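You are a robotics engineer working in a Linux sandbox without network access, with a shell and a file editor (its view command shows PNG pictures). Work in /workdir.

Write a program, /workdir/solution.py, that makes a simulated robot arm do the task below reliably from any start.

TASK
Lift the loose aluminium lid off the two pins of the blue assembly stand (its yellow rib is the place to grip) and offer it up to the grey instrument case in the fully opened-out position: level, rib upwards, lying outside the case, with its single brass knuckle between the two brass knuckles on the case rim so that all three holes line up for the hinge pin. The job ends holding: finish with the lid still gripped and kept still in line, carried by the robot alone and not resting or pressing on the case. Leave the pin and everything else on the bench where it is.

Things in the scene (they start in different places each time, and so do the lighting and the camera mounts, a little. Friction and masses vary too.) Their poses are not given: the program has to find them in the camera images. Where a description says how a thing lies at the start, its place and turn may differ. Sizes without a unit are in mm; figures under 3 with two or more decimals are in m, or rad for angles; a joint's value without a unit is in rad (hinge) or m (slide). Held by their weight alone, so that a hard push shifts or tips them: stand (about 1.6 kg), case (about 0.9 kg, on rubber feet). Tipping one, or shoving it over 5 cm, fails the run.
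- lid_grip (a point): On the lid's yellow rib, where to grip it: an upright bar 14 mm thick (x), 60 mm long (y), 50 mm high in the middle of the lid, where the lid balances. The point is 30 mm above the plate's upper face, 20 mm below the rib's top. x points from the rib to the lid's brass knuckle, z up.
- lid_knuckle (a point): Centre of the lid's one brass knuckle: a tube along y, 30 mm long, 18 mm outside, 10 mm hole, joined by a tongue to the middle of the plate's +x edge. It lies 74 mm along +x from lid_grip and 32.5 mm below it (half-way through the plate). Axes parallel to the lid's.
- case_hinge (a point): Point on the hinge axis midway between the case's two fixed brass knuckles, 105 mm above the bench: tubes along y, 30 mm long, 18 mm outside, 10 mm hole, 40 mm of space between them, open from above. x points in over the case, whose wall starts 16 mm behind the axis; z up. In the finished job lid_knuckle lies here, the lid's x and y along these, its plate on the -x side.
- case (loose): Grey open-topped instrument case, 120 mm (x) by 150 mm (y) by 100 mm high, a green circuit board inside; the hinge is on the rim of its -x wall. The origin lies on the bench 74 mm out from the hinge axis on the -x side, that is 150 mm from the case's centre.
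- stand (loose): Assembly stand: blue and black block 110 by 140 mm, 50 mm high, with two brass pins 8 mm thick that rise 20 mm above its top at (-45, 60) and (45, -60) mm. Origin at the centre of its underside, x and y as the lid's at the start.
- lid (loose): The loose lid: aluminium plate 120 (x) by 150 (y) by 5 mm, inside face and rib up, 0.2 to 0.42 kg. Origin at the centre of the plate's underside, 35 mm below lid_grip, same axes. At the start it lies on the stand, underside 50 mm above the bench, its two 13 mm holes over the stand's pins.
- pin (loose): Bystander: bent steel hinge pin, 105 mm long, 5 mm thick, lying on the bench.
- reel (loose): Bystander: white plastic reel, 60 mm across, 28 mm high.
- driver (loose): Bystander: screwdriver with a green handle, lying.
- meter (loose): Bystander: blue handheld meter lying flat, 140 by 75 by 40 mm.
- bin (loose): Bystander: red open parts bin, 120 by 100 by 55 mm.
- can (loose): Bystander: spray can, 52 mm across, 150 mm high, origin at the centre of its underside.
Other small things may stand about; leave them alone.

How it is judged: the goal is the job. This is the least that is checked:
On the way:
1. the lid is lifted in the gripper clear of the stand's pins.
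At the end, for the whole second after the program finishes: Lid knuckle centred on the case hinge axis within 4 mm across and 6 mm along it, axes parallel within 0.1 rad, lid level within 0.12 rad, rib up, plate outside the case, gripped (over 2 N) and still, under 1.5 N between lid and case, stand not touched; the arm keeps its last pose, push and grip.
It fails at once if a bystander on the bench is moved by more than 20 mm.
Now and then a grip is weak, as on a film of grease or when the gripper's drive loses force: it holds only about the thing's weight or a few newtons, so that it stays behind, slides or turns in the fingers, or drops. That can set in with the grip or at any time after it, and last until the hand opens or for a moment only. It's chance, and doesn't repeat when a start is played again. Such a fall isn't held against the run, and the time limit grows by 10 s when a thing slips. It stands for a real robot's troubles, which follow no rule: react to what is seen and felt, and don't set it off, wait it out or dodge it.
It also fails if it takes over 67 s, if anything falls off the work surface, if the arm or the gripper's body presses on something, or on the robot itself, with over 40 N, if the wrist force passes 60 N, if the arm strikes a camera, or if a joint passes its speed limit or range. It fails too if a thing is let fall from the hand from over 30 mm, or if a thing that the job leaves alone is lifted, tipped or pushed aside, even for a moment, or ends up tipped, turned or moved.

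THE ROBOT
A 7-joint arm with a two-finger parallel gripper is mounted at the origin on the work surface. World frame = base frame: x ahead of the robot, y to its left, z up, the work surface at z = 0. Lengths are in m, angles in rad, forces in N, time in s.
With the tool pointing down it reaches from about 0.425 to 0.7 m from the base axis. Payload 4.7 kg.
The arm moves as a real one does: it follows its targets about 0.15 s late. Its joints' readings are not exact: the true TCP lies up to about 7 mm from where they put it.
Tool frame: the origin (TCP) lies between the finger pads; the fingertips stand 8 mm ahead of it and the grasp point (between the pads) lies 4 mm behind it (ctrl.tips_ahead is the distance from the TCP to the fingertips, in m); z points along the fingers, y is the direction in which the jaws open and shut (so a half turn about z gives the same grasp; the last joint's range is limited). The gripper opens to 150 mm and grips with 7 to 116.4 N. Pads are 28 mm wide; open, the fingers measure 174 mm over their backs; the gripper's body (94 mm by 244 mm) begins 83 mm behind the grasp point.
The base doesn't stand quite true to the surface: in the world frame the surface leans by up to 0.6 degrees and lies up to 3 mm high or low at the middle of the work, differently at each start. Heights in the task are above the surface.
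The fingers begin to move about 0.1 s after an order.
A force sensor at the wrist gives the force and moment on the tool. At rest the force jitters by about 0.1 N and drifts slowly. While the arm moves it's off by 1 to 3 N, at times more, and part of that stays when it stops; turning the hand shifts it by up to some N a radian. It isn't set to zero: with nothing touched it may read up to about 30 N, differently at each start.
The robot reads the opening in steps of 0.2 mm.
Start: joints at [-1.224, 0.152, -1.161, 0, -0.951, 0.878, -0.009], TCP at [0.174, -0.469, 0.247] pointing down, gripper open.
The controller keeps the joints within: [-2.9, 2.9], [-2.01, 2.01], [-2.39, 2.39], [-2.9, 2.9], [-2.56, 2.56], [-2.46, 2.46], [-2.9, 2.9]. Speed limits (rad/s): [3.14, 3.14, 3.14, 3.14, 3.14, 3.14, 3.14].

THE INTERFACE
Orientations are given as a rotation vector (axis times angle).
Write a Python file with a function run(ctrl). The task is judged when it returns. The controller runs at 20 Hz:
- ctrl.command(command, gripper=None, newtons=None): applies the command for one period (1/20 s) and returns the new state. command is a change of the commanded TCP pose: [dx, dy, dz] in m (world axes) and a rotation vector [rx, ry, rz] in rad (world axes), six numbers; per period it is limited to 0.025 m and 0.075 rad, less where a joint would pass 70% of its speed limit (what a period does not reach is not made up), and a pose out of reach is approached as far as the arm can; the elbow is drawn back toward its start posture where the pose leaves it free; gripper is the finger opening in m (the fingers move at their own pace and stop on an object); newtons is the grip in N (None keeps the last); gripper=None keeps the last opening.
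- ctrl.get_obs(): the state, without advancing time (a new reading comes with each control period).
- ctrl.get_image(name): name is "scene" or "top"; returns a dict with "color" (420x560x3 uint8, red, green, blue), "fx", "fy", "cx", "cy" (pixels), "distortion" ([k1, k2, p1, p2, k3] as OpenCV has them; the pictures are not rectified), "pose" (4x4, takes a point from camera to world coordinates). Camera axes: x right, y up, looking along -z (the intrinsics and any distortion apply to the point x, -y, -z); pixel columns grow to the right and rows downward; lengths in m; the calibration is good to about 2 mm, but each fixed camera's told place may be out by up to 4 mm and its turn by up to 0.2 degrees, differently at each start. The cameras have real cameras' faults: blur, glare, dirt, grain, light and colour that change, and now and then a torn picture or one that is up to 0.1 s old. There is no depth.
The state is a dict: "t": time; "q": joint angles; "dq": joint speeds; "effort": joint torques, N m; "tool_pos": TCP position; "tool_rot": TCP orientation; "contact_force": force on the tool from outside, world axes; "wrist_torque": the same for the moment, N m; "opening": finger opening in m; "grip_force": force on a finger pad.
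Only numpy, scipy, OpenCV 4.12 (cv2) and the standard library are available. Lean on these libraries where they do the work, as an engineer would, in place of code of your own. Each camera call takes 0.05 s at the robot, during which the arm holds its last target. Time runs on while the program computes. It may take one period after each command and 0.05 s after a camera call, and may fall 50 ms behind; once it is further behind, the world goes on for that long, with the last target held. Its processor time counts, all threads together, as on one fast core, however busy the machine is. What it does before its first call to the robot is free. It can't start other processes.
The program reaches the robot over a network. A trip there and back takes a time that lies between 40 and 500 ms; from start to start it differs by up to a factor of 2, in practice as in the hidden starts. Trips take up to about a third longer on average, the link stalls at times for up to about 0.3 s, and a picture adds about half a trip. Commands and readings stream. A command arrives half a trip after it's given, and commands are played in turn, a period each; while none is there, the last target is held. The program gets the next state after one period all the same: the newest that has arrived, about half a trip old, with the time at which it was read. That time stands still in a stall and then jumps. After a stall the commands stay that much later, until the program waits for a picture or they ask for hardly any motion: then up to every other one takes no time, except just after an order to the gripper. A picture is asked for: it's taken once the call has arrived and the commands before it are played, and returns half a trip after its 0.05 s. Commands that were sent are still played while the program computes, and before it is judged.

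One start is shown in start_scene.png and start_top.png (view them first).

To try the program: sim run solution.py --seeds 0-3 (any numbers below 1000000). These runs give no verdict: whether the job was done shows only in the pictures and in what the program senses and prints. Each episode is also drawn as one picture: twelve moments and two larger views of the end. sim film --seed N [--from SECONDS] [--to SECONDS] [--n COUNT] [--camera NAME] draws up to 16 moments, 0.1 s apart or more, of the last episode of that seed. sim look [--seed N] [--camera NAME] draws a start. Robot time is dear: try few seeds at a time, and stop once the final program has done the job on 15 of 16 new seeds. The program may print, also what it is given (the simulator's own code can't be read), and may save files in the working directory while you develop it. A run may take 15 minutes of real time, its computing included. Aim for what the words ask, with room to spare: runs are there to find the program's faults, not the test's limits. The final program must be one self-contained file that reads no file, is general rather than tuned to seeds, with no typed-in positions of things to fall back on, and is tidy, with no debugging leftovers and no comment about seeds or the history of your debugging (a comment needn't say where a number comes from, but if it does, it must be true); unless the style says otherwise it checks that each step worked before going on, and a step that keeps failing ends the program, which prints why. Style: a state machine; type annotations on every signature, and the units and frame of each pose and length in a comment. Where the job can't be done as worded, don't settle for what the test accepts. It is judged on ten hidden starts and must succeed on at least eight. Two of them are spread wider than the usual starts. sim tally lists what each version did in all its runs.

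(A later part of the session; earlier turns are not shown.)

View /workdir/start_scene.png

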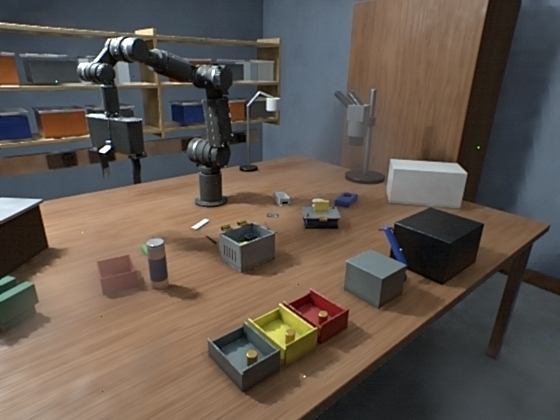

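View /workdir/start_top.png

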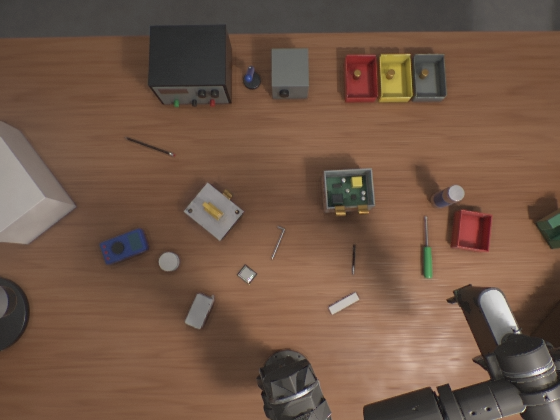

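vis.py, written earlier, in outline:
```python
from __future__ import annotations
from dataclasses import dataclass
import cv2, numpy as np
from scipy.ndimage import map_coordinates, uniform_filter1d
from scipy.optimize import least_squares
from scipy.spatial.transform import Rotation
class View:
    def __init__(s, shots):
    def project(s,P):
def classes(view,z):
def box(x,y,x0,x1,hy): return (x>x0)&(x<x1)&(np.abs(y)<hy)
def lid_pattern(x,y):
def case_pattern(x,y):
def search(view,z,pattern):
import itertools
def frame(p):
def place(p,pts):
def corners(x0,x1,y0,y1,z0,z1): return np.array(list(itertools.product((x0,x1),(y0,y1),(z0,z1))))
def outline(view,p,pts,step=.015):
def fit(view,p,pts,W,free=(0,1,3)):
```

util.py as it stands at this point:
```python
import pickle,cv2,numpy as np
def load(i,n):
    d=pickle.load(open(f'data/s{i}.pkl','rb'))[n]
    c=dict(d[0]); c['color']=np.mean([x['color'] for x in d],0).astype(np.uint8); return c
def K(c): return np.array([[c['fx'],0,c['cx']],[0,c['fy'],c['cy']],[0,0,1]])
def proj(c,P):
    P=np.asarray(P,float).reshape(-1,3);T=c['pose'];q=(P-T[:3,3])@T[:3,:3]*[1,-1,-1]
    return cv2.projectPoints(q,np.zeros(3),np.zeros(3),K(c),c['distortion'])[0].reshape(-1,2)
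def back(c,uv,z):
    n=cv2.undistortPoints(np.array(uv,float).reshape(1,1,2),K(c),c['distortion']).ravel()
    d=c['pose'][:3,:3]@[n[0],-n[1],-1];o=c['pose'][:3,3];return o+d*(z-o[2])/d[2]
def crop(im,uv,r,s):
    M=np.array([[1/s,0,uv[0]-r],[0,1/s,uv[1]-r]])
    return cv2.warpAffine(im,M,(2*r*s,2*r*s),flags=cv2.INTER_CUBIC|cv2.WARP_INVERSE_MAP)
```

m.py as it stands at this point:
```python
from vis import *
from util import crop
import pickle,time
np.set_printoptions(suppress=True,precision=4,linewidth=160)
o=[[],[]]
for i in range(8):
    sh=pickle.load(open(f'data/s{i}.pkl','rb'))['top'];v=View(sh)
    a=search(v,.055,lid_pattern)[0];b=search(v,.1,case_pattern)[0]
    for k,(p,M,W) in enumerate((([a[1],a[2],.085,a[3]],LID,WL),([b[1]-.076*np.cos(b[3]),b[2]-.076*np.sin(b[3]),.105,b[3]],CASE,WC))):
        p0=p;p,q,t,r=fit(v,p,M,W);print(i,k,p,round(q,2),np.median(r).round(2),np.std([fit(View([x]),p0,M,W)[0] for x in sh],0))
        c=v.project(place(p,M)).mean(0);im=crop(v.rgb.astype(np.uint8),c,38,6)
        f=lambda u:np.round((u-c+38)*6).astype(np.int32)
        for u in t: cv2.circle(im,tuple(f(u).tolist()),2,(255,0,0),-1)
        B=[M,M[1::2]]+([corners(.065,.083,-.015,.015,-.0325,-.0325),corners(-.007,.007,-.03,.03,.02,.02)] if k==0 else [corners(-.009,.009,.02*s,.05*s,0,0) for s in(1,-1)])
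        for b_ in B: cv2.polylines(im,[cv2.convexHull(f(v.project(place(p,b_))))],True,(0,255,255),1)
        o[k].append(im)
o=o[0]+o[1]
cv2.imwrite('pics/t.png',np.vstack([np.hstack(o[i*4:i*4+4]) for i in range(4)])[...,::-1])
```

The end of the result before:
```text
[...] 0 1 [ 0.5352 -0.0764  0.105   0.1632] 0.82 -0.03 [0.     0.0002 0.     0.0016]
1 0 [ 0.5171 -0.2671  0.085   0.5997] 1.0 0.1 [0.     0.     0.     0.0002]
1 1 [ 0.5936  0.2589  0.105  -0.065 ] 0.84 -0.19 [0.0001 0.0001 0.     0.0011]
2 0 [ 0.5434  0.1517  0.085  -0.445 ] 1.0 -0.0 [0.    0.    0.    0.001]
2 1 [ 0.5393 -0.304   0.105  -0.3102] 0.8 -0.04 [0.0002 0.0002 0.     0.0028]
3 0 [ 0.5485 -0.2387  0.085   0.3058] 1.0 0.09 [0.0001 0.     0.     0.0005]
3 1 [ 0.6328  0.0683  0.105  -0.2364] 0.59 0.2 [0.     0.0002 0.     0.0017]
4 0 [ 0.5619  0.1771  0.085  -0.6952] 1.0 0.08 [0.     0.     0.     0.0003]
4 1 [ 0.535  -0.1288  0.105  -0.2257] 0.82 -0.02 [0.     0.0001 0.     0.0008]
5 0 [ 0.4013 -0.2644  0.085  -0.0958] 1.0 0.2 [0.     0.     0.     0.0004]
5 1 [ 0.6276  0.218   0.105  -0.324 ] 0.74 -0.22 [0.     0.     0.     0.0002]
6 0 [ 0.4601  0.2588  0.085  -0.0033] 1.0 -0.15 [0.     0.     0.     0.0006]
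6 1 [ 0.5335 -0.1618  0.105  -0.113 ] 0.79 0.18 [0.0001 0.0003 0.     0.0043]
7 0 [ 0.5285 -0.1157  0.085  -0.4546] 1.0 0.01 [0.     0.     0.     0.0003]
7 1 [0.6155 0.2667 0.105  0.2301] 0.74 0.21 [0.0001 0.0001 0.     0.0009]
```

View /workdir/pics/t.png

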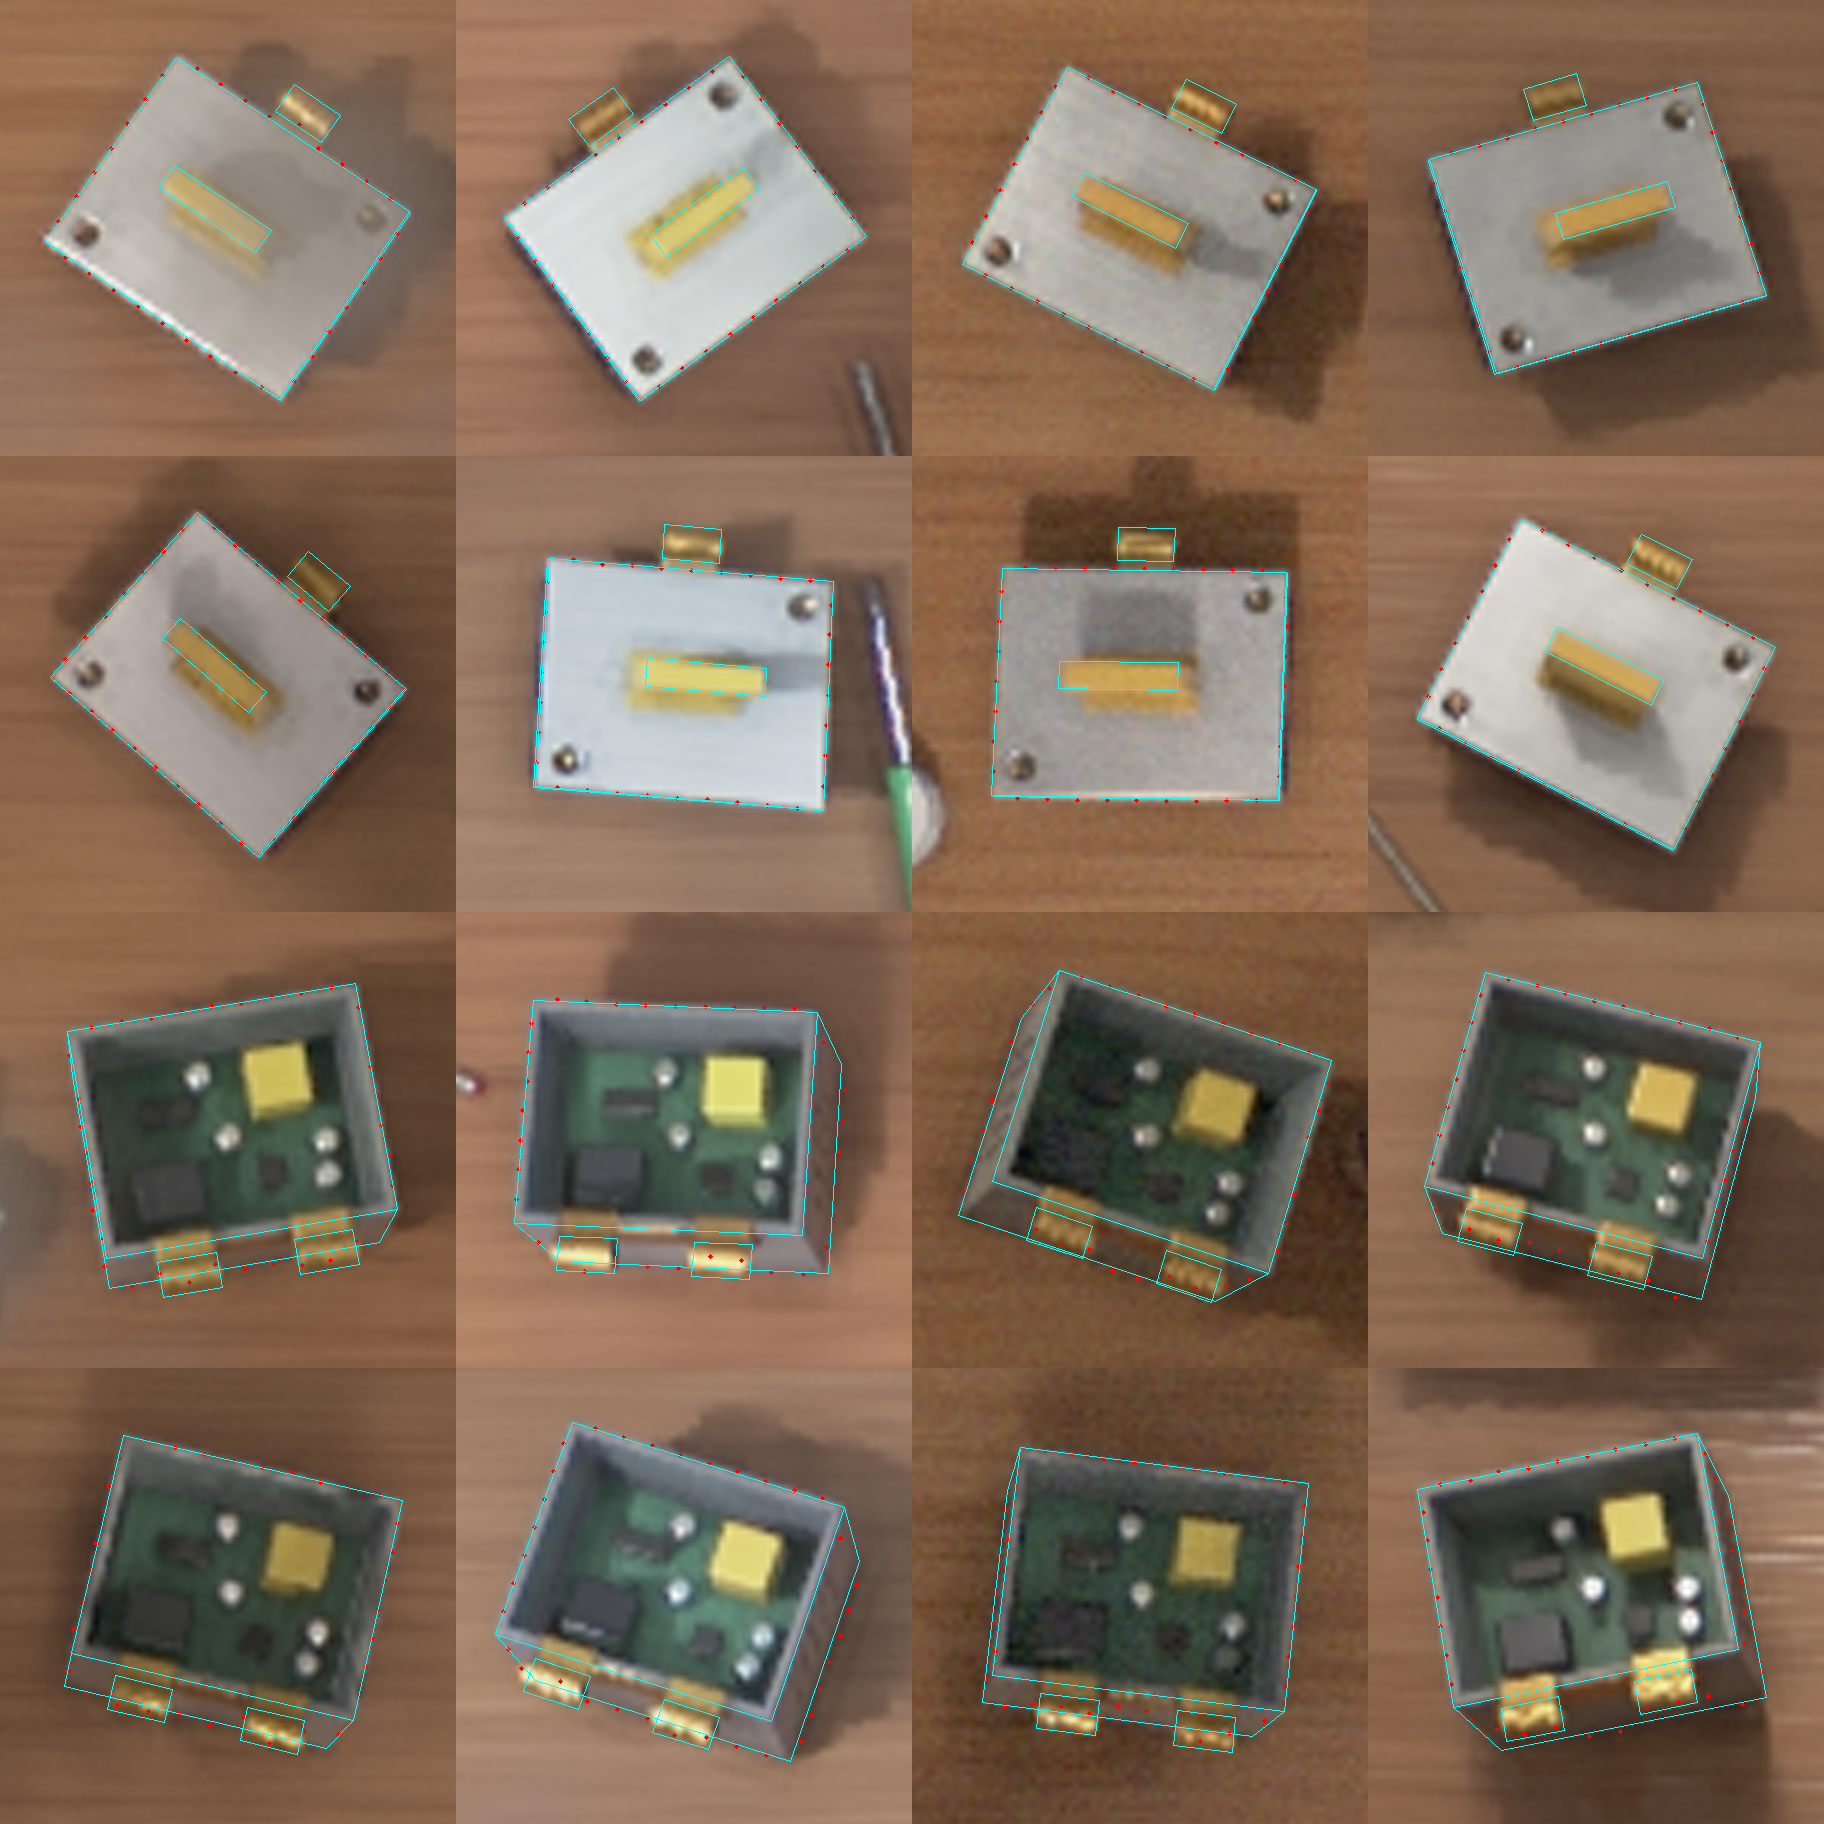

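```bash
cd /workdir; cat vis.py > exp1.py; cat >> exp1.py <<'E'
import pickle
def run(ctrl):
    log=[];ims=[];tag=['']
    def step(d=np.zeros(3),r=np.zeros(3),**k):
        o=ctrl.command(np.r_[d,r],**k);cmd[:]+=d;log.append(dict(o,cmd=cmd.copy(),tag=tag[0]));return o
    def wait(n,**k):
        for _ in range(n): o=step(**k);k={}
        return o
    def Rt(yaw): return Rotation.from_euler('z',yaw+np.pi/2)*Rotation.from_euler('x',np.pi)
    def move(p,yaw,v=.25,w=10):
        o=ctrl.get_obs();d=p-o['tool_pos'];r=(Rt(yaw)*Rotation.from_rotvec(o['tool_rot']).inv()).as_rotvec()
        n=int(20*max(np.linalg.norm(d)/v,np.linalg.norm(r)/.8,np.sqrt(np.linalg.norm(d)*5)))+2
        for s in np.diff((1-np.cos(np.linspace(0,np.pi,n+1)))/2): step(d*s,r*s)
        o=wait(w);print(tag[0],round(o['t'],1),'err',((o['tool_pos']-p)*1e3).round(1),(Rt(yaw)*Rotation.from_rotvec(o['tool_rot']).inv()).as_rotvec().round(3),o['q'].round(2),o['contact_force'].round(1))
    def snap():
        ims.append((tag[0],ctrl.get_obs(),ctrl.get_image('top'),ctrl.get_image('scene')))
    def probe(u,dist,v=.004,th=3.):
        f0=np.mean([step()['contact_force'] for _ in range(5)],0)
        for i in range(int(dist/v*20)):
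            o=step(u*v/20)
            if -(o['contact_force']-f0)@u>th: break
        o=wait(12);print(tag[0],o['tool_pos'],o['contact_force']-f0);return o['tool_pos']
    cmd=ctrl.get_obs()['tool_pos'].copy()
    v=View([ctrl.get_image('top') for _ in range(3)]);snap()
    a=search(v,.055,lid_pattern)[0];b=search(v,.1,case_pattern)[0]
    L=fit(v,[a[1],a[2],.085,a[3]],LID,WL)[0];C=fit(v,[b[1]-.076*np.cos(b[3]),b[2]-.076*np.sin(b[3]),.105,b[3]],CASE,WC)[0]
    Z=np.array([0,0,1.])
    try:
        wait(1,gripper=.06)
        tag[0]='over';move(np.r_[L[:2],.23],L[3],w=6)
        tag[0]='pre';move(L[:3]+Z*.045,L[3])
        tag[0]='down';move(L[:3],L[3]);snap()
        tag[0]='close'
        for g in np.arange(.04,.008,-.001): step(gripper=g,newtons=7)
        wait(10,gripper=0);tag[0]='firm';wait(15,newtons=60);snap()
        tag[0]='lift';p=ctrl.get_obs()['tool_pos'];move(p+Z*.04,L[3],v=.04);move(p+Z*.1,L[3]);snap()
        R,h=frame(C);g=h-R@[.074,0,-.0325]
        tag[0]='carry';move(g+R@[.03,0,.045],C[3]);
        tag[0]='hover';move(g+R@[.03,0,.024],C[3]);snap()
        tag[0]='pz';p=probe(-Z,.03);print('dz',p[2]-.0115-g[2]);g[2]=p[2]-.0115
        tag[0]='up';move(g+R@[.03,0,.028],C[3]);move(g+R@[-.03,0,.028],C[3]);move(g+R@[-.03,0,0],C[3]);move(g+R@[-.025,0,0],C[3]);snap()
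        tag[0]='px';p=probe(R[:,0],.045);dx=(p-g)@R[:,0]-.005;print('dx',dx);g+=R[:,0]*dx
        tag[0]='back';move(g,C[3]);move(g,C[3])
        tag[0]='py';p=probe(R[:,1],.025);y1=(p-g)@R[:,1]
        tag[0]='back2';move(g,C[3])
        tag[0]='py-';p=probe(-R[:,1],.025);y2=(p-g)@R[:,1];print(y1,y2);g+=R[:,1]*(y1+y2)/2
        tag[0]='end';move(g,C[3]);move(g,C[3]);move(g,C[3]);snap();wait(30)
    finally: pickle.dump((log,ims,L,C),open('data/e_%d.pkl'%int(v.eye[0]*1e4),'wb'))
E
sim run exp1.py --seeds 0-1; ls data pics
cat > plot.py <<'E'
import cv2,numpy as np
def plot(t,rows,tags,fn,W=1800,H=230):
    im=np.full((H*len(rows)+20,W,3),255,np.uint8);X=(60+(t-t[0])/(t[-1]-t[0])*(W-70))
    for k,(nm,Y) in enumerate(rows):
        Y=np.asarray(Y).reshape(len(t),-1);lo,hi=Y.min(),Y.max()+1e-9;f=lambda y:k*H+H-10-(y-lo)/(hi-lo)*(H-30)
        st=10**np.floor(np.log10((hi-lo)/2));st*=2 if (hi-lo)/st>10 else 1
        for y in np.arange(np.ceil(lo/st)*st,hi,st):
            cv2.line(im,(60,int(f(y))),(W,int(f(y))),(225,)*3);cv2.putText(im,'%.3g'%round(y,5),(2,int(f(y))+4),0,.4,(0,0,0))
        for j in range(Y.shape[1]): cv2.polylines(im,[np.c_[X,f(Y[:,j])].astype(np.int32)],False,[(0,0,255),(0,160,0),(255,0,0),(0,0,0),(200,0,200),(0,180,180),(180,180,0)][j],1,cv2.LINE_AA)
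        cv2.putText(im,nm,(70,k*H+30),0,.6,(0,0,0))
    for i in range(len(t)):
        if i==0 or tags[i]!=tags[i-1]: cv2.line(im,(int(X[i]),0),(int(X[i]),im.shape[0]),(170,)*3);cv2.putText(im,tags[i],(int(X[i]),12),0,.45,(0,0,0))
    for s in np.arange(np.ceil(t[0]),t[-1]): cv2.putText(im,'%d'%s,(int(np.interp(s,t,X)),im.shape[0]-4),0,.4,(0,0,0))
    cv2.imwrite(fn,im)
E
```

```text
seed 0: ran (66.13 s, 0.84 s of it while the program computed)
  peaks (forces smoothed over 0.04 s; joint_speed as a share of its limit): {'wrist_N': 7.36, 'joint_speed': 0.49}
  printed:
    over 5.8 err [-3.4 -3.8  7.2] [ 0.012 -0.016 -0.001] [ 0.25  0.39 -0.91 -0.01 -0.86  1.    2.42] [ 10.6   6.8 -14.5]
    pre 7.1 err [ 3.2 -1.3  1.4] [0.002 0.003 0.003] [ 0.25  0.4  -1.15 -0.   -0.81  0.78  2.42] [  9.9   6.7 -14.5]
    down 8.1 err [-0.  -0.7  0.2] [-0.001  0.001  0.002] [ 0.25  0.41 -1.23  0.   -0.79  0.7   2.42] [ 10.4   6.7 -14.4]
    lift 13.9 err [ 1.1 -1.1  0.4] [ 0.003  0.002 -0.   ] [ 0.26  0.39 -1.17 -0.   -0.82  0.76  2.42] [  9.9   6.8 -14.4]
    lift 15.0 err [0.4 0.5 0. ] [-0.002  0.002  0.   ] [ 0.25  0.37 -1.05  0.   -0.85  0.87  2.42] [ 10.2   6.7 -14.5]
    carry 17.3 err [ 1.3 -2.8  2.5] [-0.001  0.004  0.004] [-0.18  0.15 -1.31  0.   -0.92  0.76  1.23] [  6.6   9.2 -15. ]
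    hover 18.2 err [-1.   3.7 -1.2] [ 0.002 -0.002 -0.006] [-0.17  0.15 -1.36 -0.   -0.91  0.72  1.23] [  6.5   9.4 -14.7]
    pz [ 0.49060863 -0.08127127  0.12878271] [-0.09706727 -0.07248899 -0.32384829]
    dz -0.02021729193337614
    up 28.1 err [-0.   1.2 -2.1] [-0.001 -0.002 -0.001] [-0.18  0.16 -1.39  0.   -0.9   0.7   1.23] [  7.    9.8 -14.2]
    up 29.2 err [ 0.6 -0.8  2.9] [-0.     0.003  0.002] [-0.23  0.   -1.54  0.   -0.95  0.65  1.18] [  6.8   9.4 -14.4]
    up 30.1 err [-0.5 -0.5 -0.2] [-0.001  0.     0.001] [-0.23  0.02 -1.6   0.   -0.92  0.6   1.18] [  6.7   9.3 -14.2]
    up 30.9 err [-1.5  0.9 -2.9] [ 0.    -0.004 -0.002] [-0.22  0.03 -1.59 -0.   -0.92  0.6   1.19] [  6.8   9.7 -14. ]
    px [ 0.48210467 -0.08501415  0.1166725 ] [-0.30554022  0.16967094  0.13462709]
    dx 0.015148797964272227
    back 44.4 err [1.7 0.1 0.8] [ 0.001  0.001 -0.001] [-0.19  0.13 -1.48 -0.   -0.88  0.64  1.22] [  6.3   9.9 -14.8]
    back 45.1 err [-1.7 -0.5 -0.8] [-0.    -0.001  0.001] [-0.19  0.13 -1.49  0.   -0.89  0.64  1.22] [  6.6   9.7 -14.2]
    py [ 0.47170279 -0.06141318  0.11645038] [-0.0275844  -0.06240086 -0.21024829]
    back2 53.1 err [-1.5 -4.3 -0.3] [ 0.002 -0.001  0.008] [-0.2   0.13 -1.49 -0.   -0.89  0.64  1.22] [  5.9   7.  -14.3]
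    py- [ 0.48113782 -0.11107708  0.11726725] [ 0.2602026   0.77352985 -0.35344928]
    0.025425483040966094 -0.02511362090396231
    end 61.2 err [ 0.2 -0.7  0.3] [ 0.001 -0.    -0.001] [-0.19  0.13 -1.48 -0.   -0.89  0.64  1.22] [  6.6   9.7 -14.4]
    end 61.8 err [-0.3  0.4 -0.3] [-0.  0.  0.] [-0.19  0.13 -1.49  0.   -0.89  0.64  1.22] [  6.7  10.  -14.7]
    end 62.5 err [-0.3  0.6 -0.3] [-0.001  0.     0.   ] [-0.19  0.13 -1.49  0.   -0.89  0.64  1.22] [  6.8  10.2 -14.6]
seed 1: ran (55.15 s, 0.86 s of it while the program computed)
  peaks (forces smoothed over 0.04 s; joint_speed as a share of its limit): {'wrist_N': 7.62, 'joint_speed': 0.38}
  printed:
    over 3.9 err [ 0.9 -1.6  7.7] [ 0.015  0.003 -0.007] [-0.48  0.38 -0.93 -0.01 -0.86  0.97  0.48] [ 2.6 -9.5 -1.6]
    pre 5.2 err [ 1.6 -2.5  1.5] [0.004 0.004 0.003] [-0.49  0.39 -1.15 -0.   -0.82  0.78  0.49] [ 2.5 -9.4 -1.2]
    down 6.2 err [-0.6 -0.5 -0.7] [-0.001 -0.     0.002] [-0.49  0.41 -1.24  0.   -0.79  0.7   0.49] [ 2.4 -9.3 -1.7]
    lift 11.5 err [-0.2  0.7 -0.1] [-0.001 -0.001  0.002] [-0.48  0.39 -1.17  0.   -0.82  0.76  0.49] [ 2.5 -9.8 -4.9]
    lift 12.6 err [ 0.1 -0.1  0.3] [ 0.001  0.001 -0.   ] [-0.48  0.38 -1.05 -0.   -0.85  0.87  0.49] [ 2.3 -9.3 -4.2]
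    carry 15.7 err [-0.5  0.1 -0. ] [0.002 0.001 0.   ] [ 0.44  0.45 -0.96 -0.   -0.82  0.91  2.07] [  0.1 -10.9  -5. ]
    hover 16.6 err [ 0.7 -0.2 -0.1] [-0.002 -0.001 -0.   ] [ 0.43  0.46 -1.    0.   -0.81  0.88  2.07] [  0.4 -10.9  -4.7]
    pz [0.55081563 0.26155234 0.14688726] [-1.19232403 -0.73336949  7.93089224]
    dz -0.0021127380121029604
    up 22.7 err [-1.1  0.  -3.9] [ 0.    -0.006 -0.   ] [ 0.44  0.46 -1.    0.   -0.81  0.88  2.07] [  0.5 -10.9  -4.6]
    up 23.8 err [ 1.4 -1.2  2.8] [0.    0.004 0.002] [ 0.49  0.31 -1.17 -0.   -0.86  0.8   2.12] [  0.5 -11.5  -4.6]
    up 24.8 err [-0.4  0.1  0.2] [ 0.002  0.001 -0.002] [ 0.49  0.32 -1.23 -0.   -0.85  0.75  2.12] [  0.8 -10.8  -4.7]
    up 25.5 err [-1.3  1.5 -1.4] [-0.001 -0.002 -0.002] [ 0.49  0.33 -1.22  0.   -0.84  0.75  2.12] [  0.4 -11.   -5. ]
    px [0.52928248 0.26328684 0.13455863] [-4.21575723 -0.09720228 -0.22125439]
    dx 0.004589847276610686
    back 36.5 err [3.3 1.6 1. ] [-0.005  0.007  0.001] [ 0.46  0.4  -1.13  0.   -0.82  0.79  2.09] [  0.3 -11.   -5.1]
    back 37.2 err [-2.4 -1.  -0.6] [ 0.004 -0.004 -0.001] [ 0.46  0.4  -1.13 -0.   -0.82  0.79  2.09] [  0.6 -11.1  -4.6]
    py [0.52288605 0.27576363 0.13477006] [-0.12793135 -2.75011999  0.41702596]
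    back2 42.4 err [-0.7  2.7  0.1] [-0.004 -0.001 -0.002] [ 0.46  0.4  -1.13  0.   -0.82  0.79  2.09] [  0.1 -10.8  -4.5]
    py- [0.52236774 0.23837421 0.13530353] [0.57161269 2.30983838 0.51856938]
    0.012419331385232291 -0.024926013077642778
    end 50.4 err [ 0.1 -4.4 -0.3] [ 0.003 -0.004  0.011] [ 0.44  0.39 -1.14 -0.   -0.82  0.79  2.09] [ -0.5 -13.9  -4. ]
    end 51.1 err [0.1 4.2 0.4] [-0.002  0.004 -0.01 ] [ 0.45  0.39 -1.14 -0.   -0.82  0.78  2.08] [  0.8 -13.5  -4.7]
    end 51.8 err [0.1 4.7 0.4] [-0.009  0.001 -0.002] [ 0.45  0.39 -1.14  0.01 -0.82  0.78  2.08] [  0.4 -12.2  -4.6]
seed 0 drawn, picture: /workdir/pics/film_10_0.png
seed 1 drawn, picture: /workdir/pics/film_10_1.png
2 run
data:
e_3282.pkl
e_3324.pkl
s0.pkl
s1.pkl
s2.pkl
s3.pkl
s4.pkl
s5.pkl
s6.pkl
s7.pkl

pics:
all_scene.png
all_top.png
film_10_0.png
film_10_1.png
look_1.png
t.png
z_case.png
z_lid.png
```

```bash
cd /workdir; cat > m.py <<'E'
from plot import *
from vis import *
from util import crop,proj
import pickle
for n in (3324,3282):
    log,ims,L,C=pickle.load(open(f'data/e_{n}.pkl','rb'))
    A=lambda k:np.array([o[k] for o in log]);R=frame(C)[0]
    plot(A('t'),[('F',(A('contact_force')-A('contact_force')[100])@R),('M',(A('wrist_torque')-A('wrist_torque')[100])@R),('pos-cmd',np.clip((A('tool_pos')-A('cmd'))@R*1e3,-15,15)),('pos',np.clip((A('tool_pos')-A('tool_pos')[-1])@R*1e3,-30,30)),('grip',A('grip_force')),('open',np.clip(A('opening')*1e3,0,30))],A('tag'),f'pics/p{n}.png')
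    cv2.imwrite(f'pics/i{n}.png',np.vstack([np.hstack([crop(x[k]['color'],proj(x[k],x[1]['tool_pos'])[0],50,3) for x in ims[1:]]) for k in (2,3)])[...,::-1])
cv2.imwrite('pics/t.png',np.vstack([cv2.imread(f'pics/i{n}.png') for n in (3324,3282)]))
E
python3 m.py
```

View /workdir/pics/p3324.png

View /workdir/pics/p3282.png

View /workdir/pics/t.png

View /workdir/pics/film_10_1.png

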